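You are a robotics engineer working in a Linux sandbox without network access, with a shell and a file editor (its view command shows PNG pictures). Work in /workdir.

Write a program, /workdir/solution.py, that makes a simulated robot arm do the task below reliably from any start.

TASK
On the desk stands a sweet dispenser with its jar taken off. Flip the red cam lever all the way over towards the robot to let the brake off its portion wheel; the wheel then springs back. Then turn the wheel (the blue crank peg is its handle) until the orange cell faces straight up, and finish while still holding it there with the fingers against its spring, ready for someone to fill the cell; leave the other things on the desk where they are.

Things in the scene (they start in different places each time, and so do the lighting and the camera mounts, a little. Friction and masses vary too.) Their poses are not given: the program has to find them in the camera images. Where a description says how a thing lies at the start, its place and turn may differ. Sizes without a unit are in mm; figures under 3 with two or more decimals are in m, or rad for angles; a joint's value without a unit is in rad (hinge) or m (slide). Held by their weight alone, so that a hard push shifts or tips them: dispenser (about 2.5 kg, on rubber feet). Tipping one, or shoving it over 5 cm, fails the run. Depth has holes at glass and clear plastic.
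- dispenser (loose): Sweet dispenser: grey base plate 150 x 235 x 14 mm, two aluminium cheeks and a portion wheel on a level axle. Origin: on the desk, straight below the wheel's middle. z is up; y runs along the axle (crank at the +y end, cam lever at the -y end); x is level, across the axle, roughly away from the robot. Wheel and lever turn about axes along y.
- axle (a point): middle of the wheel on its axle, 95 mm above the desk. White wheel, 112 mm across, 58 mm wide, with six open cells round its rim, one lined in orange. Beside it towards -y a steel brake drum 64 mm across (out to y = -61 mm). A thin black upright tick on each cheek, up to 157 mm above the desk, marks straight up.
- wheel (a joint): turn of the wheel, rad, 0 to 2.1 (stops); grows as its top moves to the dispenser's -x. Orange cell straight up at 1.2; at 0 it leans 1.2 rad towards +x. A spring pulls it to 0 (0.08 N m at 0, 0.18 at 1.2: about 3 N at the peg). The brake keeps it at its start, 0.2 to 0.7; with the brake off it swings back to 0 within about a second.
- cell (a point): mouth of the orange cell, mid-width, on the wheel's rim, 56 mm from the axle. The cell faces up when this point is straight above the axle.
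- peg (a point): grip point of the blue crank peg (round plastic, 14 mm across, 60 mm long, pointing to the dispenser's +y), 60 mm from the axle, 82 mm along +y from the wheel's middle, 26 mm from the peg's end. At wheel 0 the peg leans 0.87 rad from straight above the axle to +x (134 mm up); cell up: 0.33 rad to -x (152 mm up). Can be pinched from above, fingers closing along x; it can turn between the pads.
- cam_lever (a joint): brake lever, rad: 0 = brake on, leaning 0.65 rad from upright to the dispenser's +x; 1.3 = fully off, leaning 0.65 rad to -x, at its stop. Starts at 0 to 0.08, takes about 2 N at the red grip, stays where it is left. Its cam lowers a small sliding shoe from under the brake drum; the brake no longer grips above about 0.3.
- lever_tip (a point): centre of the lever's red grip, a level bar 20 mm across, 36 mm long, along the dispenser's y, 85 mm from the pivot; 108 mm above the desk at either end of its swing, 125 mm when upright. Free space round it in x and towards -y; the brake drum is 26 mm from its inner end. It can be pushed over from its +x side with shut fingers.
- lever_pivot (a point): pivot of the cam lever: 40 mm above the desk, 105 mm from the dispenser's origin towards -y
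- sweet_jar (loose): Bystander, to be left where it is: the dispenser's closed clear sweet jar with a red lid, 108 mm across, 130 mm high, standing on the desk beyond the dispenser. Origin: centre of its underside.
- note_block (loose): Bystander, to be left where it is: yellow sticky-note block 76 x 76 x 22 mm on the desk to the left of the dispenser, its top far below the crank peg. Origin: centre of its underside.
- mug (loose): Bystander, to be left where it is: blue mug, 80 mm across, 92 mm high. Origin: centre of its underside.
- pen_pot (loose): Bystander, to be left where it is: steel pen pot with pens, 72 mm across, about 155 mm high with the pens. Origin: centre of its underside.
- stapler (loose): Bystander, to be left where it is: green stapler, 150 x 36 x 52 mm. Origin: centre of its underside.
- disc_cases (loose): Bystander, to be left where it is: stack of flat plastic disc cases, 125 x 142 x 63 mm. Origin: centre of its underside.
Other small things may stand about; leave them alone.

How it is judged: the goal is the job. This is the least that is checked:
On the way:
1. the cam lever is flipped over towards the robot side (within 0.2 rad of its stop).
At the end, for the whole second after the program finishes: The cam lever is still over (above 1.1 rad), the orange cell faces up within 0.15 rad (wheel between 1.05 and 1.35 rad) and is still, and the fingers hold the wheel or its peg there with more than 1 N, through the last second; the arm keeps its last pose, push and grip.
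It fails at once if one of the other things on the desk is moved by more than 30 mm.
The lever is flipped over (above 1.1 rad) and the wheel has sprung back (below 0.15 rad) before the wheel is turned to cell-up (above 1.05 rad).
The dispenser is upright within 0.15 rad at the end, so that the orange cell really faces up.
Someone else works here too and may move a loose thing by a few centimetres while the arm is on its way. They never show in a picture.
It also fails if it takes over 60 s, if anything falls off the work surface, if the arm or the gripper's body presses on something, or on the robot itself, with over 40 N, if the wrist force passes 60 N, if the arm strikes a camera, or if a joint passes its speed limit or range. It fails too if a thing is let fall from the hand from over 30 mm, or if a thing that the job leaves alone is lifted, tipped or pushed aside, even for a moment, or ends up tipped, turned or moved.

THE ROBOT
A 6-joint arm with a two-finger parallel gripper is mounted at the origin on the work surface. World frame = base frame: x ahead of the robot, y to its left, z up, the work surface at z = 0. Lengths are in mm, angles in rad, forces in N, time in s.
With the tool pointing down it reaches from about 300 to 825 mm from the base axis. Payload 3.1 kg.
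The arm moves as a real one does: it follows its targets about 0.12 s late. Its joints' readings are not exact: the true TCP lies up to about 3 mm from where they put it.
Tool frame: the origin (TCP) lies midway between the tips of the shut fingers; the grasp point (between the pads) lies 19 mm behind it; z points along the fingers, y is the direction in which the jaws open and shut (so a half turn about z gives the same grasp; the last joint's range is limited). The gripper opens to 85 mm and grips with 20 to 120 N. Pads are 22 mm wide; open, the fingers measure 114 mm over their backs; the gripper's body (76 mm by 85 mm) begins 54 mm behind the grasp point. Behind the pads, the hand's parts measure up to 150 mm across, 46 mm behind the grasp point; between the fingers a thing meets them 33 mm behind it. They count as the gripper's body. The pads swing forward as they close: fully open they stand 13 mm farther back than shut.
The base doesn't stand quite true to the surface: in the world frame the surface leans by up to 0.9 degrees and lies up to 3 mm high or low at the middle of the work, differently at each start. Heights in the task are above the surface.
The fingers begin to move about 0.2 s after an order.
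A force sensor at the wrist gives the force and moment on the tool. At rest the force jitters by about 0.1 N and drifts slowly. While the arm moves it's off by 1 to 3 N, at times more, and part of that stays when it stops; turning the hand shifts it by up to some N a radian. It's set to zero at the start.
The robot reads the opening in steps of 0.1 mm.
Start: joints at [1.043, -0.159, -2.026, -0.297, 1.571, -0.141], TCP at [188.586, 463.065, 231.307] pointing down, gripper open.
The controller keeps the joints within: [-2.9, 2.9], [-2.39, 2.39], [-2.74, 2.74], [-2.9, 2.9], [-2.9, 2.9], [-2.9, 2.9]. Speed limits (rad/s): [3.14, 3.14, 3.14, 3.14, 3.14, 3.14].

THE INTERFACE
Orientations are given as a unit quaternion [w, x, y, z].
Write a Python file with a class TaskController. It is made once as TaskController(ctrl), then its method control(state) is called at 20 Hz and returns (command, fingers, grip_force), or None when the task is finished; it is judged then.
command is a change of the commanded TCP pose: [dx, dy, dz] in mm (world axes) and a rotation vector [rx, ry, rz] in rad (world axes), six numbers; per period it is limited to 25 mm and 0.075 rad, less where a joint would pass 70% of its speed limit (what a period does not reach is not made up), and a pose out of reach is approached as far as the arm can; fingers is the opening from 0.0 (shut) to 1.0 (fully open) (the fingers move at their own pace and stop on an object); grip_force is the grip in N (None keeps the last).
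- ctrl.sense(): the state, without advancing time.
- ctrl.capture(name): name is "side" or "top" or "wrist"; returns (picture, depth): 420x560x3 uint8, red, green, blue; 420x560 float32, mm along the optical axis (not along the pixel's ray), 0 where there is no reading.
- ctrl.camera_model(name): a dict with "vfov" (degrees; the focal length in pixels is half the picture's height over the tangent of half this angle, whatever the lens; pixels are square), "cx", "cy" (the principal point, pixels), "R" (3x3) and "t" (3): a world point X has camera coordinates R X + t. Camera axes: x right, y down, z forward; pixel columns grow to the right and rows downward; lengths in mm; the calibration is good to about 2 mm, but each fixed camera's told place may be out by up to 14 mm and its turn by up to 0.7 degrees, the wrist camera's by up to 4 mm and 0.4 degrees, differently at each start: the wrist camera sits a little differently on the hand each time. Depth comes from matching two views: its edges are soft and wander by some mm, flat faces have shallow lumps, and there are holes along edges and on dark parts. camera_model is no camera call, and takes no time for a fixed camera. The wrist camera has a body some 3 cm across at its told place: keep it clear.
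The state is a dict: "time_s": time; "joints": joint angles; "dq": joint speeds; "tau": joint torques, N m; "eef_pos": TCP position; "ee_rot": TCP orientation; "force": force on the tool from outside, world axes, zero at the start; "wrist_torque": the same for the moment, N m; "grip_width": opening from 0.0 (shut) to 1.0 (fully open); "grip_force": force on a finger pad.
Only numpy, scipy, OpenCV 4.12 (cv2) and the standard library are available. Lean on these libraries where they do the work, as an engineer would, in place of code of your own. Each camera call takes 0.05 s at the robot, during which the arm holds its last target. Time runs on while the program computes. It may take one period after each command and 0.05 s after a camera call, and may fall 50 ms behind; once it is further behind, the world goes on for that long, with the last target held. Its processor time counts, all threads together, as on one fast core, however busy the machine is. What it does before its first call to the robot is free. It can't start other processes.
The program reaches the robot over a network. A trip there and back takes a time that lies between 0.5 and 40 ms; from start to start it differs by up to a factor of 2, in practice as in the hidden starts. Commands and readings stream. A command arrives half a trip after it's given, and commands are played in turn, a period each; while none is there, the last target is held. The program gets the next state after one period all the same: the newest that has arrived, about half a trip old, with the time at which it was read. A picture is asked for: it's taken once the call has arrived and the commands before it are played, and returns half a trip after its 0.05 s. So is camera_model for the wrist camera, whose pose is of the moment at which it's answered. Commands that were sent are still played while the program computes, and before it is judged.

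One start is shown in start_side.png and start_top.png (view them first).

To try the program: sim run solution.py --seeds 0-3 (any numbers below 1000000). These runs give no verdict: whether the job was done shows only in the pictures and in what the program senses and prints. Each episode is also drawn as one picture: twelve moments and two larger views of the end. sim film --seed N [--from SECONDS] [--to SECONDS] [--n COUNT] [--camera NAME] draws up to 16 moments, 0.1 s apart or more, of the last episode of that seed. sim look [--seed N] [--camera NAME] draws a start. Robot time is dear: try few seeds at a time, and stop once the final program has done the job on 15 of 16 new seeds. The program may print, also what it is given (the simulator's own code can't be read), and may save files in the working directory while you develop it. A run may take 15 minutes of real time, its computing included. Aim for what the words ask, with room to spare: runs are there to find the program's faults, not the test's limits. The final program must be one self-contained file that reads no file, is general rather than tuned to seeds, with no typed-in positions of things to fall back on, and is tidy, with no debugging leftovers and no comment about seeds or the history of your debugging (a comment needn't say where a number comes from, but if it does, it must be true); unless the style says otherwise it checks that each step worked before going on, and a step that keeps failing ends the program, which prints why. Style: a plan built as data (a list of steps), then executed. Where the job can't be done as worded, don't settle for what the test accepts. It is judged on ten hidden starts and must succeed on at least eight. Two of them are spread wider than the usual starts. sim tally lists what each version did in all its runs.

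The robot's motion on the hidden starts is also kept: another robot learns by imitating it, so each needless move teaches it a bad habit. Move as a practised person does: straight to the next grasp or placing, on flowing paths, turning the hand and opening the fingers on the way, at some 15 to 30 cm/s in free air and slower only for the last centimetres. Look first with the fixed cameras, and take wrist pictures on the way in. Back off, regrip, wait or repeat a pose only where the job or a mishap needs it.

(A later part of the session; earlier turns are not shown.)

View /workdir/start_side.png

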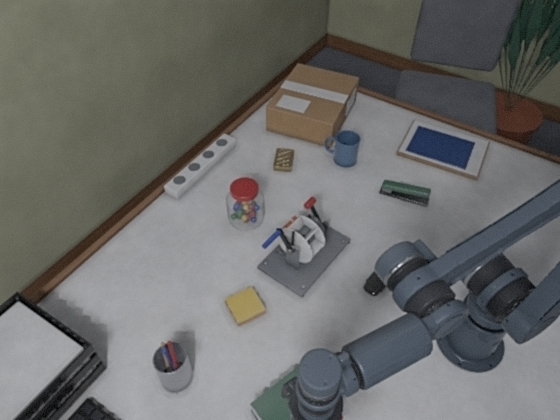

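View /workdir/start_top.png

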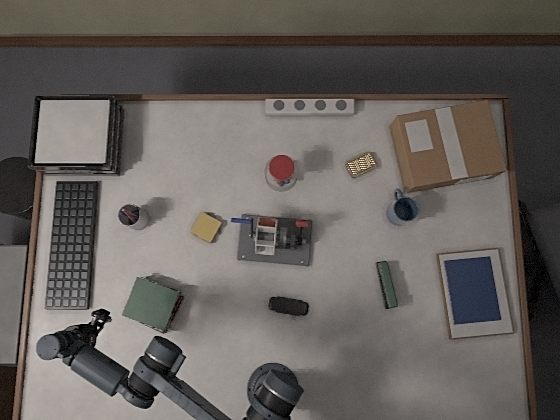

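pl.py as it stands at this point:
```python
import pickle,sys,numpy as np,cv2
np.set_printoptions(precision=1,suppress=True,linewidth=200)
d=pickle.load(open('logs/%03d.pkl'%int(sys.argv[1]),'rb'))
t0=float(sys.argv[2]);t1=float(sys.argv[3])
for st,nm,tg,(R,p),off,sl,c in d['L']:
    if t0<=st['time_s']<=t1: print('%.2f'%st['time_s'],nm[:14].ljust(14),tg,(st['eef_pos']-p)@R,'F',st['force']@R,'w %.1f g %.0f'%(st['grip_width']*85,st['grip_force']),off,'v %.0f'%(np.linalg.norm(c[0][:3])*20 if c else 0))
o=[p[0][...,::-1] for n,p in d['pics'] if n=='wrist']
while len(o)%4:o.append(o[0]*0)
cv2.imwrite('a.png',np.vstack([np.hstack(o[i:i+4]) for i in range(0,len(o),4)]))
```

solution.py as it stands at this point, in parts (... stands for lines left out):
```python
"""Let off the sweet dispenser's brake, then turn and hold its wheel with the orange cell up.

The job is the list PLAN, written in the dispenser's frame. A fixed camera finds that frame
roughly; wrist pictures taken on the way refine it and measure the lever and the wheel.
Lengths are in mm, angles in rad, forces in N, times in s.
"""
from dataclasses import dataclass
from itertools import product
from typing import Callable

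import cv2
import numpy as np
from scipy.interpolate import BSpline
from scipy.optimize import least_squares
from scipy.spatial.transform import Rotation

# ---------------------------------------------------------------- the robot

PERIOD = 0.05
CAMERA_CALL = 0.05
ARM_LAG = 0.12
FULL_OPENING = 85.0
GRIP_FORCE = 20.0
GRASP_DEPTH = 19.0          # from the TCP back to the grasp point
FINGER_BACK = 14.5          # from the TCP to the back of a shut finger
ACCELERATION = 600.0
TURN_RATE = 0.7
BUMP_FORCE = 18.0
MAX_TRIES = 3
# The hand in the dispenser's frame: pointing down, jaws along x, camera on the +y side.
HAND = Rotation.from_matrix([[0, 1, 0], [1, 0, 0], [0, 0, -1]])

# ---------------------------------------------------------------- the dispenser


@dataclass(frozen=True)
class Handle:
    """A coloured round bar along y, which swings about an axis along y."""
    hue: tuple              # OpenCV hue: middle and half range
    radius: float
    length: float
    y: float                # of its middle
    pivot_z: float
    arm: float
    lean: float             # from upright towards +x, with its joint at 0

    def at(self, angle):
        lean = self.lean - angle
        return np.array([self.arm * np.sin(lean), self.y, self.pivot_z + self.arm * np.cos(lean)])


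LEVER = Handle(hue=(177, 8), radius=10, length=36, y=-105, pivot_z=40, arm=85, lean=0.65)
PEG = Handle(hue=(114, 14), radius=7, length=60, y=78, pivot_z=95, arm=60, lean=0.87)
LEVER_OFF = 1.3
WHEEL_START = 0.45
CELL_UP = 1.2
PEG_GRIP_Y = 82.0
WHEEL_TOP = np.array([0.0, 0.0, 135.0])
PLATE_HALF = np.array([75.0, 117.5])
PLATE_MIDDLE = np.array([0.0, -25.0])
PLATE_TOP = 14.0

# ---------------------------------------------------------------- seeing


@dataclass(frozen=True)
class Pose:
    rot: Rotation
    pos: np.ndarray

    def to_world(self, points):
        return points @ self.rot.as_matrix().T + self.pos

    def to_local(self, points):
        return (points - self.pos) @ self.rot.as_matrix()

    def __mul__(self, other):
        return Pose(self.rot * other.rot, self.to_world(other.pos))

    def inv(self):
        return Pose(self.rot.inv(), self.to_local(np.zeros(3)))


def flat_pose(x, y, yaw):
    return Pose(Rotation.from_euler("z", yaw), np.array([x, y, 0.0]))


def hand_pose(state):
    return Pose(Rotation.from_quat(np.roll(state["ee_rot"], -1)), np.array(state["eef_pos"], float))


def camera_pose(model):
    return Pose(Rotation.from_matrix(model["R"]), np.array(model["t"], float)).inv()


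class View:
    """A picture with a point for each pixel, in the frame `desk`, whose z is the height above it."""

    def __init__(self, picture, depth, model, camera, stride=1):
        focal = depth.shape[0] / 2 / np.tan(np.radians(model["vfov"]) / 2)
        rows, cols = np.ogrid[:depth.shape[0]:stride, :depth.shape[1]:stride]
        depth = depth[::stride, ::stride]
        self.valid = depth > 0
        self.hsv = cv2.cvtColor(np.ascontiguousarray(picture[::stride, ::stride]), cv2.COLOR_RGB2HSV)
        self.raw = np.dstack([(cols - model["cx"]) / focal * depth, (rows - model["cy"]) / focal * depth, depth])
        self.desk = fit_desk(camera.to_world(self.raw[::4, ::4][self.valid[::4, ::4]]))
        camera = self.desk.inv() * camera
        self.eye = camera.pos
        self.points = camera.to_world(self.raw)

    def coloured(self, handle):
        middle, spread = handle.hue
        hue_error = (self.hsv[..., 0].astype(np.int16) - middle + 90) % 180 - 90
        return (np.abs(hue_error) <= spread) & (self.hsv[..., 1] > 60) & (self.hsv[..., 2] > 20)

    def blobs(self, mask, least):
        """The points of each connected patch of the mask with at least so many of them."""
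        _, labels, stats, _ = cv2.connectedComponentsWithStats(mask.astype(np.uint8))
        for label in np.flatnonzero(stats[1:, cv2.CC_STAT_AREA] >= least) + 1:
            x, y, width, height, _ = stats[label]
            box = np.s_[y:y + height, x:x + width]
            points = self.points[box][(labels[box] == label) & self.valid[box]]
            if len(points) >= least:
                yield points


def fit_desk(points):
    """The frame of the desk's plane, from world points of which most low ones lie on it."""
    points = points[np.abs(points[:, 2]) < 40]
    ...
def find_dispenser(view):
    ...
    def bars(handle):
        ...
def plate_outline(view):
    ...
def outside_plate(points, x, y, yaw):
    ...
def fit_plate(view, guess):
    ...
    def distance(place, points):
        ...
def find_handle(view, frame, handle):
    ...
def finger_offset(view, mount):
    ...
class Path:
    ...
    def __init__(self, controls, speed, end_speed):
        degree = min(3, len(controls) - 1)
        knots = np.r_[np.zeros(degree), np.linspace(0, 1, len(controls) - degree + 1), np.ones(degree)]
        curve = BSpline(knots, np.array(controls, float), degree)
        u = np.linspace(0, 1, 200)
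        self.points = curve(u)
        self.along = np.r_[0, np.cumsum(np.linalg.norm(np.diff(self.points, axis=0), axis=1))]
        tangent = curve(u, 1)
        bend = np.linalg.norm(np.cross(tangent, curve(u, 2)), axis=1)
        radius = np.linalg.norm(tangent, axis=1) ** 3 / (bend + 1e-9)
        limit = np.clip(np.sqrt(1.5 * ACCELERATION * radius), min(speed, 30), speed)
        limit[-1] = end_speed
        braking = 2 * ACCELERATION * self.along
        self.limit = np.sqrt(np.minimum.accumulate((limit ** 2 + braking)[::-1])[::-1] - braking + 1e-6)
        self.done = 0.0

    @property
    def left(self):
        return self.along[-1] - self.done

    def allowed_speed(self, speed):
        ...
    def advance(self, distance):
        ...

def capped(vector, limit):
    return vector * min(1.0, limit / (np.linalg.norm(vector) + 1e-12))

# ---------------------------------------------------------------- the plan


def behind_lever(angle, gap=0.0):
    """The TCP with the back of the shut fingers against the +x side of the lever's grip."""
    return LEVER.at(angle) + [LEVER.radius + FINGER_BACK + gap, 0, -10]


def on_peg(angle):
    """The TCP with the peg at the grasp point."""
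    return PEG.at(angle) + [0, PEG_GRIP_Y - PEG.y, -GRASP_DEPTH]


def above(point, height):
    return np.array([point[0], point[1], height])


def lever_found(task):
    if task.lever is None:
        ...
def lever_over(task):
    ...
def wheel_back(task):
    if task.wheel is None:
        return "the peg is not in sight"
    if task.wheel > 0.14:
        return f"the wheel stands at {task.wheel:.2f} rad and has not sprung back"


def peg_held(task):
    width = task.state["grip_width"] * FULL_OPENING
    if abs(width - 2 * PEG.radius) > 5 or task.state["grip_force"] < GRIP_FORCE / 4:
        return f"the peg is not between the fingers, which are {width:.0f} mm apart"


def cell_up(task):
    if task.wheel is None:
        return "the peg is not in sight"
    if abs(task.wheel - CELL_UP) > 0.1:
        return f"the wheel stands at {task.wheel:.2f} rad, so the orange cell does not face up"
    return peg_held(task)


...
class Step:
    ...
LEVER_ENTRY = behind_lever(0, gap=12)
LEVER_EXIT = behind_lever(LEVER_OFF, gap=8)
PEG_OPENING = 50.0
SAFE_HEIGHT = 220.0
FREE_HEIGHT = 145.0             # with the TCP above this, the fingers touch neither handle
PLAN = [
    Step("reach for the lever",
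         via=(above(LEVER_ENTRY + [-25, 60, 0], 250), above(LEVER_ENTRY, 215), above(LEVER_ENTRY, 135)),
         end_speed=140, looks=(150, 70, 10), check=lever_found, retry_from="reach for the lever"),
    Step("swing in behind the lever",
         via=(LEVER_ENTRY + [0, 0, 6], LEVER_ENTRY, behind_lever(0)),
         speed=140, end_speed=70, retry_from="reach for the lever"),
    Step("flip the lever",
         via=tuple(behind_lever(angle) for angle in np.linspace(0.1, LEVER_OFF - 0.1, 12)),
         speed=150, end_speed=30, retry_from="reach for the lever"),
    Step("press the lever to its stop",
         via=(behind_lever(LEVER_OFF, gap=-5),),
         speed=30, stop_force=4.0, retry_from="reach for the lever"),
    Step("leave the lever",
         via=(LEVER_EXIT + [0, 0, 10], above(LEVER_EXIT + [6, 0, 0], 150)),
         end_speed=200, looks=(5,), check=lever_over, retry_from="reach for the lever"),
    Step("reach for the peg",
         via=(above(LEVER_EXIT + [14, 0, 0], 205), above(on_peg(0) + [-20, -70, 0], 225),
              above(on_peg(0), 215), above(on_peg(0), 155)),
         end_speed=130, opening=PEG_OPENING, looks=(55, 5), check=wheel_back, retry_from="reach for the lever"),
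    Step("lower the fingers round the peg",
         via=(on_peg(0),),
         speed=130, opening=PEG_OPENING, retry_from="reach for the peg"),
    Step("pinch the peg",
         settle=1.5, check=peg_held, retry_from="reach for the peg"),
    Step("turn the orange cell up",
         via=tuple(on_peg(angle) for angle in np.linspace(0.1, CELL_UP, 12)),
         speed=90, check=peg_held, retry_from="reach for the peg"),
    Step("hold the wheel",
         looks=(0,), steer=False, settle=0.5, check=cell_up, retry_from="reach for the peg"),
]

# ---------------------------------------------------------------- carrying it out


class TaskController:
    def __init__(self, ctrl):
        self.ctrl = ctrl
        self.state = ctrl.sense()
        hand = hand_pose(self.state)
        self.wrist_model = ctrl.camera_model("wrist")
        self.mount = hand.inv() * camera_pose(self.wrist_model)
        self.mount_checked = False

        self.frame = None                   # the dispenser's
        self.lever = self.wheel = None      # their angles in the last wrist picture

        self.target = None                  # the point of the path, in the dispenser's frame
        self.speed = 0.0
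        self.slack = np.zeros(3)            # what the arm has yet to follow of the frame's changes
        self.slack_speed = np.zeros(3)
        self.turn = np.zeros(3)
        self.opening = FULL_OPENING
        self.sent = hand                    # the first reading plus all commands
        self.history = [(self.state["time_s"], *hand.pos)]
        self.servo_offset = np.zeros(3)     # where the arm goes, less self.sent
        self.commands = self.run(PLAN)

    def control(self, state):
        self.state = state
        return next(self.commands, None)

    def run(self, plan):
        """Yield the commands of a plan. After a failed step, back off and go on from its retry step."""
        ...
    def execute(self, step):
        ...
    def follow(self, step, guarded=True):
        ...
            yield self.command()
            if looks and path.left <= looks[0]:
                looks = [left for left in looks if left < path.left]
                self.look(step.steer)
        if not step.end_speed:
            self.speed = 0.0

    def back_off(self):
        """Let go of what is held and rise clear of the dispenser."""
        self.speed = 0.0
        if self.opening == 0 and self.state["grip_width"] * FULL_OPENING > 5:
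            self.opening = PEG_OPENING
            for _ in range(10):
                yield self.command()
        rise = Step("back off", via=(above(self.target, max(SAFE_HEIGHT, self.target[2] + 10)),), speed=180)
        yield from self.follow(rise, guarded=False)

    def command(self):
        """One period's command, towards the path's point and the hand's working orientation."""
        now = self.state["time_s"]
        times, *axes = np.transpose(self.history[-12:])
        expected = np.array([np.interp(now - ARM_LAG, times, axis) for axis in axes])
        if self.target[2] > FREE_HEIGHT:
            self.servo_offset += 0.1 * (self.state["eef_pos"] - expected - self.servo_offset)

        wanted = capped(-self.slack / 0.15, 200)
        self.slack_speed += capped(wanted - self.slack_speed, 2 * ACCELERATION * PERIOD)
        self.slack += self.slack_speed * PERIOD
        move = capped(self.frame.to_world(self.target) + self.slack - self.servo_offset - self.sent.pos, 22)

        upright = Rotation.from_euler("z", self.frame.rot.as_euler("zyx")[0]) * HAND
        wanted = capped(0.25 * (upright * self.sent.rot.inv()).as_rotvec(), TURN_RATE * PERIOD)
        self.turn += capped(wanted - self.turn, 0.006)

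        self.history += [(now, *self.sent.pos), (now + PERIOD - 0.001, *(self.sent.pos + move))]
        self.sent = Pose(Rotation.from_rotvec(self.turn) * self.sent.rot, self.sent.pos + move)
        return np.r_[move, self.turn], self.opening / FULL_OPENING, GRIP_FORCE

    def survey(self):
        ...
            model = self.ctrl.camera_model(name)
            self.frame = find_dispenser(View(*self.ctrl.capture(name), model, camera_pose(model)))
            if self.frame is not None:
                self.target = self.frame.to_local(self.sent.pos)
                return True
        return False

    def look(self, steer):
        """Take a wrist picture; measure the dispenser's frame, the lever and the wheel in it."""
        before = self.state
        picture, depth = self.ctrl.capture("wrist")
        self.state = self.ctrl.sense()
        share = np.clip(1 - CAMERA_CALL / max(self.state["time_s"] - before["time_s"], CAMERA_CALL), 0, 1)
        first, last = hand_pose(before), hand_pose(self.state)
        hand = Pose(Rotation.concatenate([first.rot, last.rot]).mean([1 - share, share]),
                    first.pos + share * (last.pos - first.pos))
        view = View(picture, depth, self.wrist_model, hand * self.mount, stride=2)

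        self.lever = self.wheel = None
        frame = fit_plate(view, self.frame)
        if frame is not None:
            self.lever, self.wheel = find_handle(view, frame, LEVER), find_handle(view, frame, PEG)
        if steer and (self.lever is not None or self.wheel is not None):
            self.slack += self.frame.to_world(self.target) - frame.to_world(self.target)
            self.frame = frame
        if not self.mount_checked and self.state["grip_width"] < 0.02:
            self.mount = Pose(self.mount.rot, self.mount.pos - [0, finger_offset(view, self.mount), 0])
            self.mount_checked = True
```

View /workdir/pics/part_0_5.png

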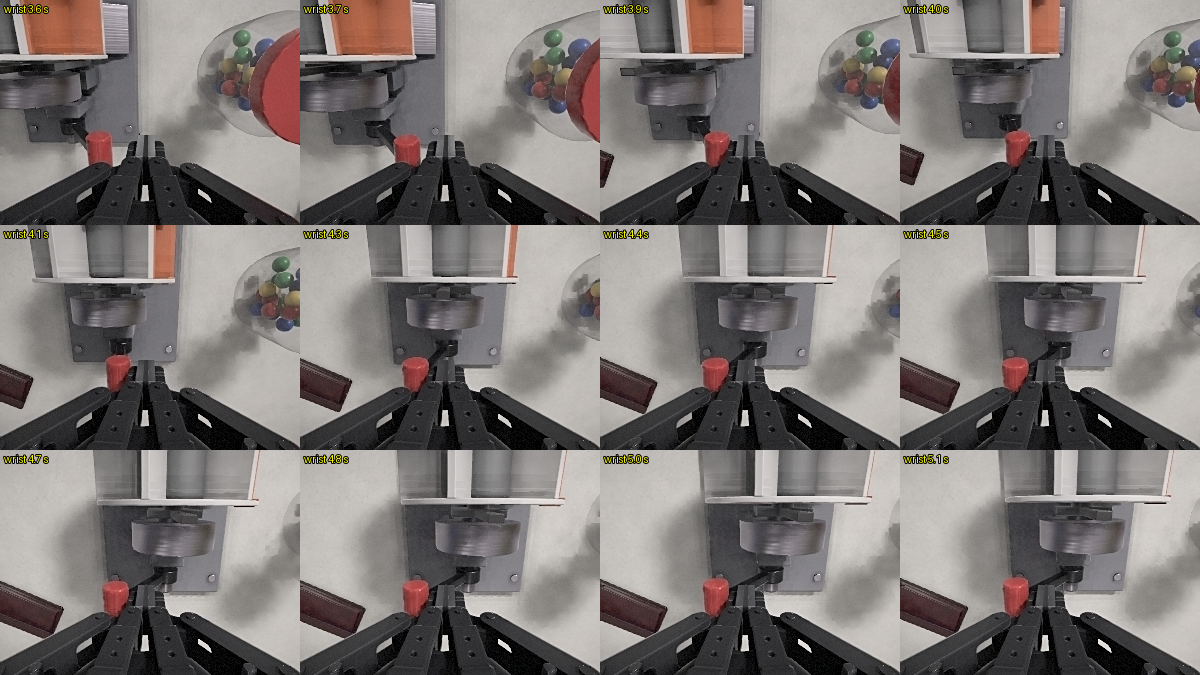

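```bash
cd /workdir; python3 - <<'E'
s=open('solution.py').read()
def rep(a,b):
    global s
    assert s.count(a)==1,a
    s=s.replace(a,b)
def cut(a,b,new):
    global s
    i=s.index(a);j=s.index(b,i);s=s[:i]+new+s[j:]
rep("import dataclass\n","import dataclass, replace\n")
rep("ARM_LAG = 0.12\n","ARM_LAG = 0.13              # from a command to the reading of its effect\n")
rep("BUMP_FORCE = 18.0\n","LIGHT_FORCE = 8.0\nBUMP_FORCE = 15.0\n")
cut("def behind_lever","def above",'''def behind_lever(angle, gap=0.0):
    """The TCP with the back of the shut fingers against the lever's grip, which rolls towards their tips."""
    return LEVER.at(angle) + [LEVER.radius + FINGER_BACK + gap, 0, 5 * angle - 18]


def on_peg(angle):
    """The TCP with the peg between the pads; it rolls along the pushing pad, past the grasp point."""
    return PEG.at(angle) + [0, PEG_GRIP_Y - PEG.y, PEG.radius * (angle - CELL_UP / 2) - GRASP_DEPTH]


''')
rep('''def peg_held(task):
    width = task.state["grip_width"] * FULL_OPENING
    if abs(width - 2 * PEG.radius) > 5 or task.state["grip_force"] < GRIP_FORCE / 4:
        return f"the peg is not between the fingers, which are {width:.0f} mm apart"
''','''def fingers_loose(task):
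    if abs(task.width - LOOSE_OPENING) > 3:
        return f"the fingers have stopped {task.width:.0f} mm apart"


def peg_held(task):
    if abs(task.width - 2 * PEG.radius) > 4 or task.state["grip_force"] < GRIP_FORCE / 2:
        return f"the peg is not pinched by the fingers, which are {task.width:.0f} mm apart"
''')
rep("abs(task.wheel - CELL_UP) > 0.1:","abs(task.wheel - CELL_UP) > 0.08:")
cut("@dataclass(frozen=True)\nclass Step","# ---------------------------------------------------------------- carrying",'''@dataclass(frozen=True)
class Step:
    """A move and its check. Any move also fails if the hand bumps into something or strays from its path."""
    name: str
    via: tuple = ()                 # control points of the TCP's path, in the dispenser's frame
    speed: float = 280.0
    end_speed: float = 0.0
    opening: float = 0.0
    looks: tuple = ()               # a wrist picture is taken with so much of the path left
    stop_force: float = None        # a rise of the force along x which ends the move
    check: Callable = None          # returns what is wrong, if anything
    patience: float = 0.0           # the longest wait for the check to pass
    retry_from: str = None


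LEVER_ENTRY = behind_lever(0, gap=10)
LEVER_EXIT = behind_lever(LEVER_OFF, gap=6)
WIDE_OPENING = 50.0
LOOSE_OPENING = 17.0                # a tight pinch would brake the turning peg and drag the dispenser along
HANDLE_HEIGHT = 150.0
SAFE_HEIGHT = 220.0
TO_LEVER, TO_PEG = "reach for the lever", "reach for the peg"

PLAN = [
    Step(TO_LEVER,
         via=(above(LEVER_ENTRY + [-25, 60, 0], 250), above(LEVER_ENTRY, 215), above(LEVER_ENTRY, 130)),
         end_speed=150, looks=(120, 0), check=lever_found, retry_from=TO_LEVER),
    Step("swing in behind the lever",
         via=(LEVER_ENTRY + [0, 0, 6], LEVER_ENTRY, behind_lever(0)),
         speed=150, end_speed=70, retry_from=TO_LEVER),
    Step("flip the lever",
         via=tuple(behind_lever(angle) for angle in np.linspace(0.1, LEVER_OFF - 0.05, 12)),
         speed=130, end_speed=30, retry_from=TO_LEVER),
    Step("press the lever to its stop",
         via=(behind_lever(LEVER_OFF, gap=-10) - [0, 0, 3],),
         speed=30, stop_force=3.0, retry_from=TO_LEVER),
    Step("leave the lever",
         via=(LEVER_EXIT + [0, 0, 10], above(LEVER_EXIT + [6, 0, 0], 160)),
         end_speed=220, looks=(0,), check=lever_over, retry_from=TO_LEVER),
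    Step(TO_PEG,
         via=(above(LEVER_EXIT + [14, 0, 0], 205), above(on_peg(0) + [-20, -70, 0], 225),
              above(on_peg(0), 215), above(on_peg(0), 150)),
         end_speed=140, opening=WIDE_OPENING, looks=(55, 0), check=wheel_back, retry_from=TO_LEVER),
    Step("lower the fingers round the peg",
         via=(on_peg(0) + [0, 0, 15],),
         speed=140, end_speed=120, opening=WIDE_OPENING, retry_from=TO_PEG),
    Step("take the peg loosely",
         via=(on_peg(0),),
         speed=120, opening=LOOSE_OPENING, check=fingers_loose, patience=1.0, retry_from=TO_PEG),
    Step("turn the orange cell up",
         via=tuple(on_peg(angle) for angle in np.linspace(0.1, CELL_UP, 12)),
         speed=100, opening=LOOSE_OPENING, check=fingers_loose, retry_from=TO_PEG),
    Step("pinch the peg",
         check=peg_held, patience=1.0, retry_from=TO_PEG),
    Step("hold the cell up",
         looks=(0,), check=cell_up, patience=1.5, retry_from=TO_PEG),
]

''')
rep('''    def control(self, state):''','''    @property
    def width(self):
        return self.state["grip_width"] * FULL_OPENING

    def control(self, state):''')
rep('''        self.commands = self.run(PLAN)''','''        self.stray = np.zeros(3)            # where the arm is, less where it should be
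        self.commands = self.run(PLAN)''')
cut("        index = 0\n","    def back_off",'''        index, fault = 0, None
        while index < len(plan):
            step = plan[index]
            if fault:                       # the hand is already high up: only the descent is needed
                step = replace(step, via=step.via[-2:])
            fault = yield from self.execute(step)
            if not fault:
                index += 1
                continue
            print(f"Failed to {step.name}: {fault}.")
            failures[step.name] += 1
            yield from self.back_off()
            if failures[step.name] == MAX_TRIES:
                print(f"Giving up: {MAX_TRIES} tries to {step.name} have failed.")
                return
            index = names.index(step.retry_from)
        print(f"Done: the brake is off and the wheel is held at {self.wheel:.2f} rad.")

    def execute(self, step):
        """Yield the commands of one step; return what went wrong, if anything."""
        self.opening = step.opening
        if step.via:
            fault = yield from self.follow(step)
            if fault:
                return fault
        deadline = self.state["time_s"] + step.patience
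        watching = step.looks and not step.via
        while True:
            if watching:
                self.look()
            fault = step.check and step.check(self)
            if not fault or self.state["time_s"] >= deadline:
                return fault
            for _ in range(6 if watching else 1):
                yield self.command()

    def follow(self, step, guarded=True):
        """Yield the commands along a step's path, looking on the way and minding the wrist force."""
        path = Path([self.target, *step.via], step.speed, step.end_speed)
        looks = list(step.looks)
        first_force = np.array(self.state["force"])
        while path.left > 0:
            force = self.frame.rot.inv().apply(self.state["force"] - first_force)
            if step.stop_force and force[0] > step.stop_force:
                break
            if guarded and np.linalg.norm(force) > BUMP_FORCE:
                return f"the hand met a force of {np.linalg.norm(force):.0f} N"
            if guarded and np.linalg.norm(self.stray) > 25:
                return "the arm does not follow its path"
            speed = path.allowed_speed(self.speed)
            slack = np.linalg.norm(self.slack)
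            if guarded and slack > 7:       # be over the dispenser's new place before going down to it
                speed = min(speed, max((self.target[2] - HANDLE_HEIGHT) * 150 / slack, 0.4 * self.speed))
            self.speed = speed
            self.target = path.advance(speed * PERIOD)
            yield self.command()
            if looks and path.left <= looks[0]:
                looks = [left for left in looks if left < path.left]
                if not self.look():
                    looks = sorted([*looks, max(path.left - 35, 0)], reverse=True)
        if not step.end_speed:
            self.speed = 0.0

''')
rep('''        if self.opening == 0 and self.state["grip_width"] * FULL_OPENING > 5:
            self.opening = PEG_OPENING
''','''        if 5 < self.width < WIDE_OPENING - 5:
            self.opening = WIDE_OPENING
''')
rep('''        if self.target[2] > FREE_HEIGHT:
            self.servo_offset += 0.1 * (self.state["eef_pos"] - expected - self.servo_offset)
''','''        self.stray = self.state["eef_pos"] - expected - self.servo_offset
        if np.linalg.norm(self.state["force"]) < LIGHT_FORCE:
            self.servo_offset = capped(self.servo_offset + 0.1 * self.stray, 12)
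''')
rep('''    def look(self, steer):
        """Take a wrist picture; measure the dispenser's frame, the lever and the wheel in it."""''','''    def look(self):
        """Measure the dispenser's frame, the lever and the wheel in a wrist picture; False if it shows none."""''')
rep('''        if steer and (self.lever is not None or self.wheel is not None):
''','''        seen = self.lever is not None or self.wheel is not None
        if seen:
''')
s+="        return seen\n"
rep('''        self.done = 0.0

    @property
    def left(self):
        return self.along[-1] - self.done
''','''        self.done = 0.0
        self.handover = self.along[-1] - end_speed * PERIOD     # the next path takes the last, partial period

    @property
    def left(self):
        return max(self.handover - self.done, 0.0)
''')
open('solution.py','w').write(s)
t=open('tail.txt').read().replace("def look(s,steer)","def look(s)").replace("super().look(steer)","ok=super().look()").replace("r(s.wheel))\n","r(s.wheel)); return ok\n")
open('tail.txt','w').write(t)
E
cat solution.py tail.txt > dev.py; sim run dev.py --seeds 5; python3 pl.py 1 2.9 30
```

```text
seed 5: ran (9.77 s)
  peaks (forces smoothed over 0.04 s; joint_speed as a share of its limit): {'wrist_N': 7.26, 'joint_speed': 0.35}
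  printed:
    2.56 reach for the lever tgt [ 45. -51. 209.] frame [546.8  16.6  -3.2] [ 0.008 -0.004  0.044] lev 0.012 wh 0.216
    3.06 reach for the lever tgt [  86. -105.  135.] frame [543.5  18.6  -3.9] [ 0.008 -0.003  0.049] lev 0.039 wh None
    5.21 leave the lever tgt [ -15. -105.  158.] frame [541.7  18.8  -3.4] [ 0.007 -0.002  0.03 ] lev 1.289 wh None
    6.11 reach for the peg tgt [ 41.  67. 203.] frame [542.8  17.2  -3. ] [ 0.009 -0.004  0.033] lev None wh 0.009
    6.42 reach for the peg tgt [ 46.  82. 155.] frame [543.1  18.5  -2.9] [ 0.009 -0.005  0.034] lev None wh 0.007
    8.32 hold the cell up tgt [-19.  82. 137.] frame [542.4  19.3  -2.4] [ 0.009 -0.004  0.037] lev None wh 1.196
    Done: the brake is off and the wheel is held at 1.20 rad.
    log 1 mount [  75.9    2.6 -141.7] force [2.4 2.3 1.2] grip 23.1 13.1
seed 5 drawn, picture: /workdir/pics/film_9_5.png
1 run
2.91 reach for the  [  84.8 -102.8  154.2] [ 70.  -81.6 187.1] F [ 0.8 -0.8  0.2] w 0.0 g 0 [1.4 1.7 1.3] v 238
2.96 reach for the  [  85.6 -104.4  143.8] [ 74.9 -88.  178.3] F [ 1.3 -1.2  0.7] w 0.0 g 0 [1.2 2.  1.1] v 210
3.01 reach for the  [  85.9 -104.9  134.8] [ 78.5 -93.6 168.8] F [ 1.1 -1.5  0.7] w 0.0 g 0 [1.  2.2 0.9] v 178
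3.06 swing in behin [  85.9 -104.9  127.3] [  83.9 -100.9  159.6] F [ 0.2 -1.  -1.1] w 0.0 g 0 [1.  2.3 1. ] v 160
3.16 swing in behin [  85.9 -105.   119.8] [  87.3 -108.5  145.7] F [-0.1 -1.8 -0.7] w 0.0 g 0 [0.9 2.1 1.5] v 164
3.21 swing in behin [  85.8 -105.   112.3] [  88.2 -109.9  141.4] F [ 0.8 -0.7  1.8] w 0.0 g 0 [0.9 1.9 2. ] v 164
3.26 swing in behin [  85.5 -105.   104.8] [  88.9 -108.6  135.9] F [-0.3 -0.1  2.5] w 0.0 g 0 [1.  1.8 2.2] v 157
3.31 swing in behin [  84.8 -105.    98.3] [  88.6 -106.7  127.9] F [-0.4 -0.4  1.6] w 0.0 g 0 [1.1 1.8 2.5] v 137
3.36 swing in behin [  83.5 -105.    93.5] [  88.1 -104.6  119.6] F [0.5 0.5 0.2] w 0.0 g 0 [1.2 2.  2.6] v 104
3.41 swing in behin [  81.2 -105.    90.8] [  87.6 -102.4  111.9] F [-1.   0.5 -0.2] w 0.0 g 0 [1.3 2.3 2.8] v 76
3.46 swing in behin [  77.3 -105.    89.7] [  86.5 -102.3  105.1] F [-1.2 -0.8 -0.6] w 0.0 g 0 [1.3 2.5 3.1] v 85
3.51 flip the lever [  72.5 -105.    92.7] [  84.5 -103.    99.8] F [-0.  -0.2 -0.8] w 0.0 g 0 [1.3 2.7 3.4] v 110
3.56 flip the lever [  67.  -105.    96.1] [  82.1 -102.9   96.3] F [ 0.3 -0.6  0.1] w 0.0 g 0 [1.2 2.9 3.7] v 126
3.61 flip the lever [  61.4 -105.    99.4] [  78.5 -102.3   93. ] F [ 0.6  0.4 -0.3] w 0.0 g 0 [1.1 3.1 3.9] v 126
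3.66 flip the lever [  55.6 -105.   102.3] [  72.8 -101.3   91.1] F [-0.2  0.4 -2.6] w 0.0 g 0 [0.8 3.4 3.8] v 127
3.71 flip the lever [  49.6 -105.   104.8] [  69.  -101.3   94.5] F [ 1.7  0.3 -0.8] w -0.0 g 1 [0.7 3.7 3.8] v 128
3.76 flip the lever [  43.4 -105.   106.8] [  64.4 -101.3   97.8] F [3.4 0.3 0.6] w -0.0 g 1 [0.7 4.  3.9] v 130
3.81 flip the lever [  37.1 -105.   108.4] [  59.3 -101.4  101.2] F [ 2.8  1.8 -0.2] w -0.0 g 1 [0.7 4.3 3.9] v 131
3.86 flip the lever [  30.7 -105.   109.5] [  54.  -101.4  104.2] F [3.9 2.3 0.7] w -0.0 g 1 [0.8 4.6 4. ] v 132
3.91 flip the lever [  24.2 -105.   110.1] [  48.2 -101.5  106.8] F [3.8 2.9 1.7] w -0.0 g 2 [0.9 4.9 4.1] v 132
3.96 flip the lever [  17.7 -105.   110.2] [  41.9 -102.   108.7] F [3.9 1.5 3.2] w -0.0 g 2 [1.  5.1 4.2] v 132
4.01 flip the lever [  11.2 -105.   109.8] [  35.3 -102.5  109.8] F [4.  0.9 2.5] w -0.0 g 1 [1.  5.3 4.3] v 131
4.06 flip the lever [   4.8 -105.   108.9] [  28.7 -102.9  110.3] F [3.  0.8 3.4] w -0.0 g 1 [1.1 5.4 4.3] v 131
4.11 flip the lever [  -1.6 -105.   107.6] [  22.  -103.3  110.4] F [1.8 0.9 2.4] w -0.0 g 1 [1.1 5.5 4.3] v 131
4.16 flip the lever [  -7.8 -105.   105.6] [  15.4 -103.6  110. ] F [1.9 0.3 1.8] w -0.0 g 1 [1.1 5.7 4.3] v 130
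4.21 flip the lever [ -13.8 -105.   103.2] [   8.9 -103.8  109.1] F [2.6 0.2 2.5] w -0.0 g 1 [1.1 5.7 4.3] v 130
4.26 flip the lever [ -18.3 -105.   101.1] [   2.4 -104.   107.7] F [2.6 1.1 2.4] w -0.0 g 1 [1.1 5.8 4.2] v 100
4.31 flip the lever [ -21.4 -105.    99.5] [  -3.8 -104.2  105.9] F [1.1 0.3 2.5] w -0.0 g 1 [1.2 5.9 4.1] v 70
4.36 flip the lever [ -23.2 -105.    98.6] [  -9.6 -104.3  103.8] F [2.1 0.2 2. ] w -0.0 g 1 [1.2 5.9 4.1] v 39
4.41 press the leve [ -24.5 -105.    98. ] [ -14.4 -104.4  101.7] F [1.5 0.4 1.7] w -0.0 g 1 [1.3 6.  4. ] v 32
4.46 press the leve [ -25.9 -105.    97.5] [ -17.8 -104.5  100.1] F [1.6 1.6 1.2] w -0.0 g 1 [1.5 6.  4. ] v 33
4.51 press the leve [ -27.3 -105.    96.9] [ -20.3 -104.6   99.1] F [ 1.9  1.7 -0.3] w -0.0 g 1 [1.6 6.1 4. ] v 33
4.56 press the leve [ -28.7 -105.    96.4] [ -22.2 -105.    98.4] F [ 2.2  1.3 -0.3] w -0.0 g 1 [1.8 6.1 4. ] v 32
4.61 press the leve [ -30.1 -105.    95.8] [ -23.8 -105.5   98.1] F [ 2.6  1.2 -0.5] w -0.0 g 1 [1.9 6.  4. ] v 32
4.66 press the leve [ -31.5 -105.    95.3] [ -25.4 -106.    97.8] F [ 2.8  1.1 -0.2] w -0.0 g 1 [1.9 5.9 4.1] v 32
4.71 press the leve [ -32.9 -105.    94.7] [ -27.  -106.5   97.4] F [ 2.3  1.2 -0.1] w -0.0 g 1 [2.  5.8 4.1] v 32
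4.76 leave the leve [ -31.9 -105.    95.8] [ -28.3 -106.7   97.1] F [ 8.   1.1 -1.9] w -0.0 g 3 [2.  5.8 4.1] v 30
4.81 leave the leve [ -30.1 -105.    98.2] [ -29.3 -106.8   97.1] F [ 6.1  1.7 -0.2] w -0.0 g 3 [2.1 5.6 4.3] v 56
4.86 leave the leve [ -27.8 -105.   102.1] [ -29.9 -106.8   97.2] F [ 6.1  1.6 -1.5] w -0.0 g 3 [2.4 5.5 4.5] v 85
4.91 leave the leve [ -25.4 -105.   107.6] [ -29.9 -106.9   97.5] F [ 4.9  1.2 -3.3] w -0.0 g 2 [2.6 5.3 4.7] v 115
4.96 leave the leve [ -23.  -105.   114.7] [ -30.7 -106.8   97.5] F [ 4.9  0.2 -4.5] w -0.0 g 3 [2.6 5.2 4.7] v 150
5.01 leave the leve [ -20.8 -105.   123.4] [ -30.8 -106.8   98.8] F [ 2.1  0.9 -4. ] w -0.0 g 1 [2.4 5.1 4.5] v 184
5.06 leave the leve [ -18.7 -105.   133.7] [ -29.5 -107.9  103.5] F [-0.3  0.3 -1. ] w -0.0 g 0 [2.1 4.8 4.5] v 213
5.11 leave the leve [ -16.8 -105.   145.5] [ -27.1 -108.6  110.5] F [ 0.4  0.7 -0.6] w 0.0 g 0 [1.9 4.5 4.5] v 240
5.16 leave the leve [ -15.2 -105.   157.6] [ -24.6 -108.7  119. ] F [ 1.7 -0.1  0. ] w 0.0 g 0 [1.8 4.2 4.6] v 241
5.21 reach for the  [ -13.1 -104.   168. ] [ -18.4 -109.5  128.3] F [ 0.4 -0.8 -0. ] w 0.0 g 0 [1.6 3.8 4.7] v 213
5.31 reach for the  [ -10.7 -100.9  177.3] [ -13.  -109.5  149.7] F [ 1.6 -0.5  2. ] w 0.0 g 0 [1.6 3.5 4.7] v 204
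5.36 reach for the  [ -8.  -95.9 185.7] [ -13.1 -108.9  155.5] F [ 0.   0.4 -1.3] w 0.0 g 0 [1.5 3.2 4.5] v 209
5.41 reach for the  [ -4.8 -88.6 193.2] [ -12.9 -107.7  162.3] F [ 0.1  0.2 -1.7] w 0.0 g 0 [1.3 3.1 4.6] v 220
5.46 reach for the  [ -1.2 -78.8 200. ] [ -11.2 -106.2  171.4] F [ 0.   0.5 -1.3] w 0.0 g 0 [1.2 2.8 4.6] v 253
5.51 reach for the  [  2.9 -66.7 205.7] [  -9.  -103.9  180.4] F [-0.6 -0.5  0.6] w 5.9 g 0 [1.2 2.4 4.6] v 287
5.56 reach for the  [  6.9 -54.  209.8] [ -6.5 -98.8 188.2] F [ 0.7 -1.3 -0.4] w 13.2 g 0 [1.2 1.9 4.5] v 289
5.61 reach for the  [ 10.9 -40.9 212.9] [ -2.8 -88.7 195. ] F [ 0.6 -0.2 -0.6] w 20.8 g 0 [1.2 1.6 4.5] v 286
5.66 reach for the  [ 14.7 -27.6 215. ] [  1.2 -77.6 200.9] F [-1.  -1.5 -0.1] w 28.2 g 0 [1.2 1.3 4.3] v 285
5.71 reach for the  [ 18.6 -14.2 216.5] [  5.2 -65.  205.7] F [ 0.1 -0.1  0.5] w 35.6 g 0 [1.3 1.1 4.2] v 285
5.76 reach for the  [ 22.4  -0.8 217.4] [  9.3 -51.9 210.8] F [-0.6  0.4  0.5] w 43.0 g 0 [1.3 0.8 4.2] v 285
5.81 reach for the  [ 26.2  12.7 218. ] [ 13.7 -38.5 215. ] F [ 0.1 -0.5  2.4] w 49.4 g 0 [1.4 0.6 4.4] v 284
5.86 reach for the  [ 30.   26.1 217.7] [ 17.7 -24.8 217.1] F [ 0.  -0.8  1.7] w 50.0 g 0 [1.5 0.4 4.5] v 283
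5.91 reach for the  [ 33.6  39.1 216.2] [ 21.5 -11.1 218.2] F [-0.8 -0.   1.2] w 50.0 g 0 [1.6 0.2 4.6] v 274
5.96 reach for the  [ 36.8  50.2 213.2] [ 25.4   2.7 218.7] F [-0.6 -0.7  1.3] w 50.0 g 0 [1.8 0.1 4.7] v 242
6.01 reach for the  [ 39.4  59.3 208.6] [ 29.2  16.6 218.4] F [ 0.4 -1.3  0.5] w 50.0 g 0 [ 1.9 -0.   4.7] v 211
6.06 reach for the  [ 41.5  66.6 202.6] [ 32.   30.5 216.4] F [ 0.2 -0.6  1. ] w 50.0 g 0 [ 1.9 -0.1  4.6] v 193
6.11 reach for the  [ 43.1  72.5 194.9] [ 33.8  46.3 212.2] F [ 0.7  0.6 -0.8] w 50.0 g 0 [1.8 0.1 4.3] v 180
6.22 reach for the  [ 44.4  77.  185.2] [ 37.7  64.3 202.9] F [-1.   0.4 -1.2] w 50.0 g 0 [1.5 0.  4.2] v 211
6.27 reach for the  [ 45.3  80.  173.8] [ 40.3  68.5 200.7] F [-0.4  0.6  0.4] w 50.0 g 0 [1.5 0.  4.1] v 232
6.32 reach for the  [ 45.7  81.4 163.7] [ 43.4  73.  196.3] F [-1.3  0.5  0. ] w 50.0 g 0 [1.7 0.3 3.9] v 196
6.37 reach for the  [ 45.8  81.9 155.1] [ 46.8  77.  190.2] F [1.  0.5 0.4] w 50.0 g 0 [2.  0.4 3.9] v 172
6.42 lower the fing [ 45.8  81.9 148.1] [ 48.5  78.5 181.6] F [1.2 0.2 0.4] w 50.0 g 0 [2.3 0.4 4.1] v 143
6.52 lower the fing [ 45.8  82.  141.1] [ 47.5  80.7 163.3] F [-0.1 -0.5 -3. ] w 50.0 g 0 [2.5 0.4 4.4] v 145
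6.57 lower the fing [ 45.9  82.  134.1] [ 48.5  81.2 159.5] F [ 0.4 -0.5  0.5] w 50.0 g 0 [2.7 0.5 4.8] v 148
6.62 lower the fing [ 45.9  82.  127.1] [ 49.2  81.6 154.6] F [0.7 0.6 0.6] w 50.0 g 0 [3.  0.5 5. ] v 143
6.67 take the peg l [ 45.9  82.  121.1] [ 48.9  81.8 147.4] F [1.2 0.5 0.6] w 50.0 g 0 [3.3 0.6 5.2] v 123
6.72 take the peg l [ 45.9  82.  116.3] [ 48.5  81.9 140. ] F [-0.5 -0.2  1. ] w 50.0 g 0 [3.5 0.6 5.3] v 98
6.77 take the peg l [ 45.9  82.  113.1] [ 48.2  82.  133. ] F [-1.1 -0.7 -0.7] w 50.0 g 0 [3.6 0.6 5.4] v 67
6.82 take the peg l [ 45.9  82.  111.4] [ 47.9  82.  126.7] F [-0.1 -0.1 -0.7] w 50.0 g 0 [3.8 0.6 5.6] v 38
6.87 take the peg l [ 45.9  82.  110.6] [ 47.5  82.1 121.6] F [ 0.3  0.7 -1.3] w 50.0 g 0 [3.9 0.6 5.8] v 19
6.92 take the peg l [ 45.9  82.  110.5] [ 47.1  82.3 117.5] F [ 0.1 -0.2 -0.8] w 44.2 g 0 [4.  0.7 6. ] v 7
6.97 take the peg l [ 45.9  82.  110.5] [ 46.6  82.6 114.6] F [ 0.1 -0.  -1.1] w 36.8 g 0 [4.  0.7 6.2] v 4
7.02 take the peg l [ 45.9  82.  110.5] [ 46.2  82.9 112.8] F [ 0.3 -0.2 -0.6] w 29.4 g 0 [4.  0.8 6.3] v 3
7.07 take the peg l [ 45.9  82.  110.5] [ 46.   83.2 111.9] F [-0.1 -0.2 -0.2] w 21.8 g 0 [4.  0.9 6.4] v 3
7.12 turn the orang [ 44.9  82.  111.7] [ 45.8  83.4 111.3] F [-0.2 -0.4 -0.1] w 17.2 g 0 [4.  1.  6.5] v 29
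7.17 turn the orang [ 43.  82. 114.] [ 45.6  83.5 110.8] F [-0.1  0.   0.1] w 17.1 g 0 [4.  1.2 6.5] v 60
7.22 turn the orang [ 40.   82.  117.3] [ 45.2  83.6 110.4] F [ 0.2 -0.3  0.4] w 17.1 g 0 [3.9 1.3 6.4] v 89
7.27 turn the orang [ 36.4  82.  120.8] [ 44.1  83.7 109.6] F [ 4.7 -0.2  1.4] w 17.1 g 3 [3.8 1.4 6.3] v 100
7.32 turn the orang [ 32.6  82.  124.1] [ 42.9  83.6 111.5] F [3.9 0.6 0.2] w 17.1 g 2 [3.7 1.5 6.2] v 100
7.37 turn the orang [ 28.6  82.  127. ] [ 40.3  83.6 114.5] F [5.5 0.5 0.6] w 17.1 g 2 [3.6 1.7 6.2] v 99
7.42 turn the orang [ 24.4  82.  129.7] [ 37.   83.6 118.1] F [ 4.2 -0.4  0.8] w 17.1 g 2 [3.4 1.8 6.1] v 98
7.47 turn the orang [ 19.9  82.  132. ] [ 33.3  83.6 121.6] F [ 4.6 -0.4  0.1] w 17.1 g 2 [3.3 1.9 6.1] v 98
7.52 turn the orang [ 15.4  82.  134. ] [ 29.4  83.5 124.8] F [3.7 0.5 0.1] w 17.1 g 2 [3.2 2.  6. ] v 98
7.57 turn the orang [ 10.6  82.  135.6] [ 25.3  83.5 127.7] F [ 3.5 -0.  -0.1] w 17.1 g 2 [3.1 2.1 6. ] v 98
7.62 turn the orang [  5.8  82.  136.8] [ 21.   83.5 130.2] F [ 3.6 -0.3 -0.5] w 17.1 g 2 [2.9 2.3 6. ] v 98
7.67 turn the orang [  0.9  82.  137.7] [ 16.6  83.5 132.4] F [ 3.   0.8 -0.3] w 17.1 g 2 [2.8 2.4 5.9] v 98
7.72 turn the orang [ -4.1  82.  138.1] [ 12.1  83.5 134.2] F [ 4.   0.9 -0.1] w 17.1 g 2 [2.7 2.5 5.9] v 98
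7.77 turn the orang [ -9.1  82.  138.1] [  7.5  83.5 135.7] F [4.3 1.6 0.1] w 17.1 g 2 [2.6 2.6 5.9] v 98
7.82 turn the orang [-14.   82.  137.8] [  2.7  83.4 136.8] F [3.7 1.5 0.1] w 17.1 g 2 [2.5 2.7 5.9] v 96
7.87 turn the orang [-17.   82.  137.3] [ -2.3  83.4 137.5] F [4.2 1.6 1. ] w 17.1 g 2 [2.4 2.8 5.8] v 59
7.92 turn the orang [-18.7  82.  137.1] [ -7.2  83.4 137.8] F [4.9 2.3 2. ] w 17.1 g 2 [2.4 2.9 5.8] v 32
7.97 turn the orang [-19.4  82.  137. ] [-11.8  83.4 137.7] F [4.  2.7 2.8] w 17.1 g 2 [2.3 3.  5.8] v 14
8.02 turn the orang [-19.4  82.  137. ] [-15.4  83.1 137. ] F [3.6 1.6 2.3] w 17.1 g 2 [2.3 3.1 5.7] v 2
8.07 pinch the peg  [-19.4  82.  137. ] [-17.8  83.  136.3] F [3.2 0.4 2.3] w 17.1 g 2 [2.3 3.2 5.6] v 2
8.12 pinch the peg  [-19.4  82.  137. ] [-19.1  82.9 135.9] F [2.9 0.1 2. ] w 17.1 g 1 [2.3 3.3 5.5] v 2
8.17 pinch the peg  [-19.4  82.  137. ] [-19.5  82.9 135.8] F [2.7 0.4 1.6] w 17.1 g 1 [2.3 3.3 5.4] v 2
8.22 pinch the peg  [-19.4  82.  137. ] [-19.6  82.9 135.8] F [2.8 0.3 1. ] w 17.1 g 1 [2.3 3.4 5.4] v 2
8.27 pinch the peg  [-19.4  82.  137. ] [-19.6  82.9 135.8] F [3.  0.4 0.6] w 17.1 g 1 [2.3 3.5 5.3] v 2
8.32 hold the cell  [-19.4  82.  137. ] [-18.9  82.  135.1] F [2.5 2.2 1.2] w 13.1 g 23 [2.3 3.5 5.3] v 0
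```

View /workdir/pics/film_9_5.png

```bash
cd /workdir; sim run dev.py --seeds 0-4
```

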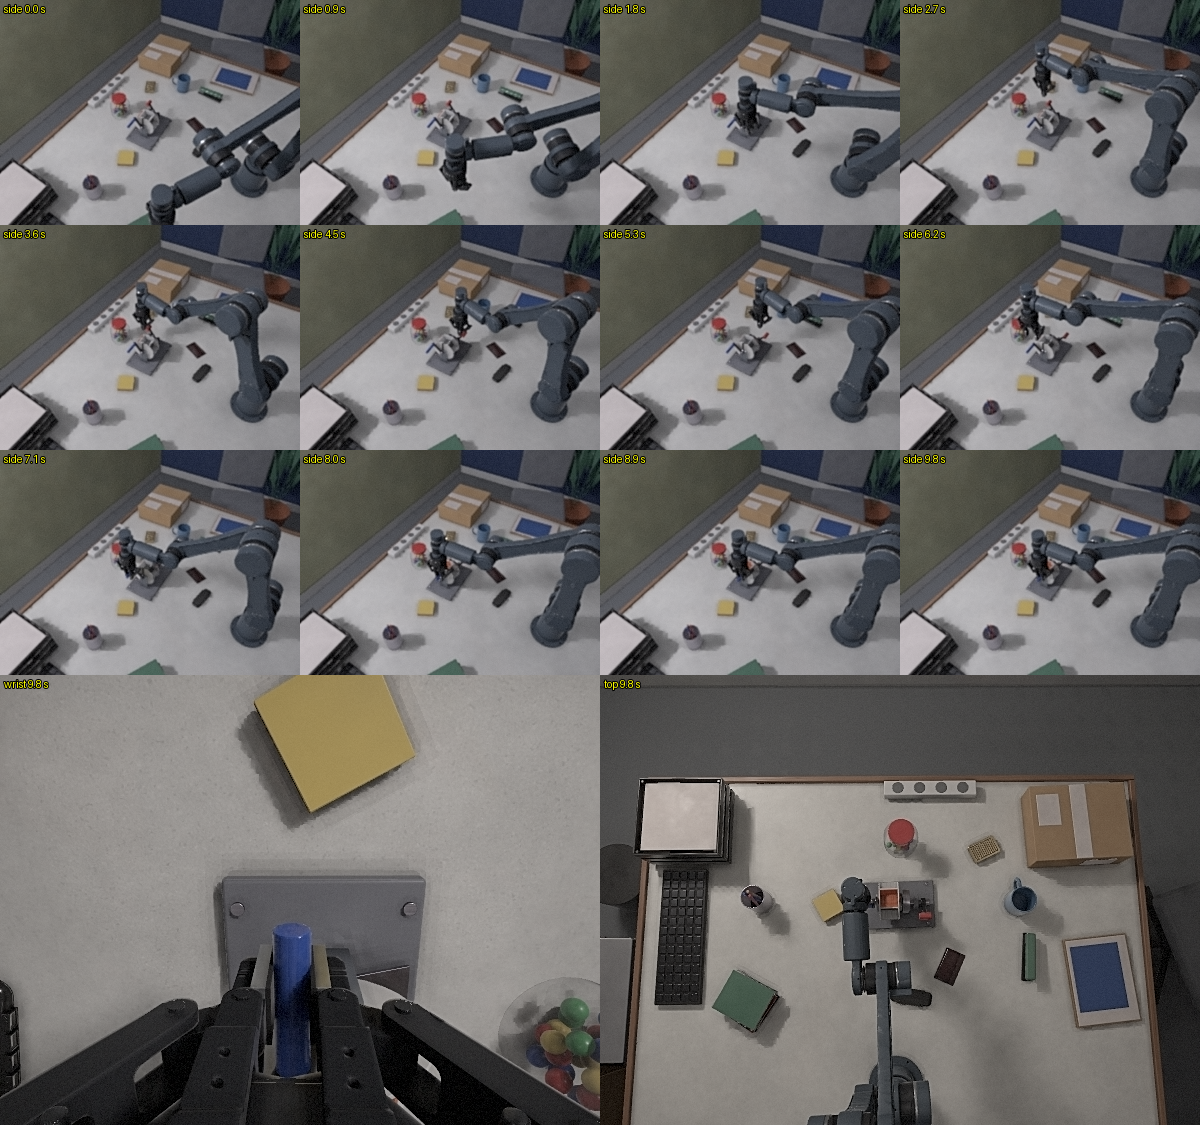

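```text
seed 0: ran (9.87 s)
  peaks (forces smoothed over 0.04 s; joint_speed as a share of its limit): {'wrist_N': 6.69, 'joint_speed': 0.24}
  printed:
    2.66 reach for the lever tgt [ 35. -61. 209.] frame [548.5 -33.5   4.4] [ 0.003  0.004 -0.444] lev 0.074 wh 0.579
    3.16 reach for the lever tgt [  86. -105.  135.] frame [546.6 -30.7   3.8] [ 0.003  0.005 -0.437] lev 0.083 wh None
    5.31 leave the lever tgt [ -15. -105.  158.] frame [546.2 -28.4   3.8] [ 0.003  0.005 -0.458] lev 1.293 wh None
    6.21 reach for the peg tgt [ 41.  67. 203.] frame [547.  -28.7   3.8] [ 0.004  0.004 -0.458] lev None wh 0.004
    6.52 reach for the peg tgt [ 46.  82. 155.] frame [547.1 -30.4   4.6] [ 0.003  0.004 -0.456] lev None wh 0.01
    8.42 hold the cell up tgt [-19.  82. 137.] frame [547.4 -28.7   4.5] [ 0.004  0.004 -0.458] lev None wh 1.197
    Done: the brake is off and the wheel is held at 1.20 rad.
    log 2 mount [  75.9    2.9 -141.7] force [ 1.2 -4.2 -0.2] grip 23.2 12.9
seed 1: ran (9.67 s)
  peaks (forces smoothed over 0.04 s; joint_speed as a share of its limit): {'wrist_N': 13.79, 'joint_speed': 0.39}
  printed:
    2.41 reach for the lever tgt [ 30. -48. 213.] frame [654.5 145.4  -1.2] [-0.006  0.01   0.135] lev -0.012 wh 0.341
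    2.96 reach for the lever tgt [  86. -105.  134.] frame [655.  146.1  -2.3] [-0.006  0.01   0.144] lev 0.041 wh None
    5.11 leave the lever tgt [ -15. -105.  157.] frame [654.3 146.7  -2. ] [-0.007  0.01   0.124] lev 1.286 wh None
    6.01 reach for the peg tgt [ 41.  67. 203.] frame [655.3 147.   -2. ] [-0.006  0.01   0.132] lev None wh 0.007
    6.32 reach for the peg tgt [ 46.  82. 155.] frame [656.  145.8  -1.1] [-0.006  0.01   0.132] lev None wh 0.006
    8.22 hold the cell up tgt [-19.  82. 137.] frame [655.5 146.9  -0.9] [-0.006  0.01   0.131] lev None wh 1.202
    Done: the brake is off and the wheel is held at 1.20 rad.
    log 2 mount [  75.9    6.7 -141.7] force [ 5.3  1.9 -7.1] grip 23.0 13.1
seed 2: ran (9.77 s)
  peaks (forces smoothed over 0.04 s; joint_speed as a share of its limit): {'wrist_N': 8.32, 'joint_speed': 0.36}
  printed:
    2.50 reach for the lever tgt [ 37. -45. 212.] frame [557.1  23.3  -1.6] [ 0.006 -0.009 -0.031] lev -0.003 wh 0.464
    3.06 reach for the lever tgt [  86. -105.  133.] frame [553.7  26.7  -2.3] [ 0.005 -0.008 -0.03 ] lev 0.068 wh None
    5.21 leave the lever tgt [ -15. -105.  157.] frame [552.3  26.9  -1.5] [ 0.004 -0.008 -0.051] lev 1.289 wh None
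    6.11 reach for the peg tgt [ 41.  67. 203.] frame [553.5  25.7  -1. ] [ 0.006 -0.009 -0.047] lev None wh 0.011
    6.41 reach for the peg tgt [ 46.  82. 155.] frame [553.6  26.9  -1.1] [ 0.006 -0.009 -0.046] lev None wh 0.013
    8.31 hold the cell up tgt [-19.  82. 137.] frame [ 5.531e+02  2.740e+01 -5.000e-01] [ 0.006 -0.01  -0.043] lev None wh 1.167
    Done: the brake is off and the wheel is held at 1.17 rad.
    log 3 mount [  75.9    3.7 -141.7] force [2.6 3.3 2.5] grip 23.1 13.1
seed 3: ran (9.72 s)
  peaks (forces smoothed over 0.04 s; joint_speed as a share of its limit): {'wrist_N': 7.9, 'joint_speed': 0.42}
  printed:
    2.51 reach for the lever tgt [ 57. -38. 210.] frame [497.4 -10.5  -1.6] [-0.005 -0.015  0.325] lev None wh 0.242
    3.06 reach for the lever tgt [  86. -105.  130.] frame [494.9  -9.1  -2.5] [-0.006 -0.015  0.334] lev 0.046 wh None
    5.16 leave the lever tgt [ -15. -105.  158.] frame [493.2  -9.3  -2.6] [-0.007 -0.014  0.318] lev 1.287 wh None
    6.06 reach for the peg tgt [ 41.  67. 203.] frame [495.2  -7.7  -1.5] [-0.005 -0.016  0.318] lev None wh 0.007
    6.37 reach for the peg tgt [ 46.  82. 155.] frame [495.8  -9.7  -0.9] [-0.005 -0.016  0.316] lev None wh 0.014
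    8.27 hold the cell up tgt [-19.  82. 137.] frame [495.1  -8.5  -0.8] [-0.005 -0.016  0.322] lev None wh 1.181
    Done: the brake is off and the wheel is held at 1.18 rad.
    log 2 mount [  75.9    4.  -141.7] force [0.9 3.4 2.7] grip 23.2 12.9
seed 4: ran (9.77 s)
  peaks (forces smoothed over 0.04 s; joint_speed as a share of its limit): {'wrist_N': 10.15, 'joint_speed': 0.37}
  printed:
    2.45 reach for the lever tgt [ 40. -43. 212.] frame [554.6  27.2   1.4] [-0.009  0.007  0.021] lev 0.028 wh 0.478
    3.01 reach for the lever tgt [  86. -105.  132.] frame [5.508e+02 3.110e+01 3.000e-01] [-0.01   0.007  0.023] lev 0.032 wh None
    5.21 leave the lever tgt [ -15. -105.  156.] frame [5.487e+02 3.160e+01 4.000e-01] [-0.011  0.008 -0.003] lev 1.288 wh None
    6.11 reach for the peg tgt [ 41.  66. 203.] frame [550.6  29.    2. ] [-0.009  0.006  0.004] lev None wh 0.003
    6.41 reach for the peg tgt [ 46.  82. 155.] frame [551.1  29.6   1.8] [-0.009  0.006  0.005] lev None wh 0.004
    8.31 hold the cell up tgt [-19.  82. 137.] frame [550.4  31.3   1.9] [-0.009  0.006  0.011] lev None wh 1.177
    Done: the brake is off and the wheel is held at 1.18 rad.
    log 4 mount [  75.9    4.1 -141.7] force [2.8 1.7 2. ] grip 23.2 13.1
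seed 0 drawn, picture: /workdir/pics/film_14_0.png
seed 1 drawn, picture: /workdir/pics/film_14_1.png
seed 2 drawn, picture: /workdir/pics/film_14_2.png
seed 3 drawn, picture: /workdir/pics/film_14_3.png
seed 4 drawn, picture: /workdir/pics/film_14_4.png
5 run
```

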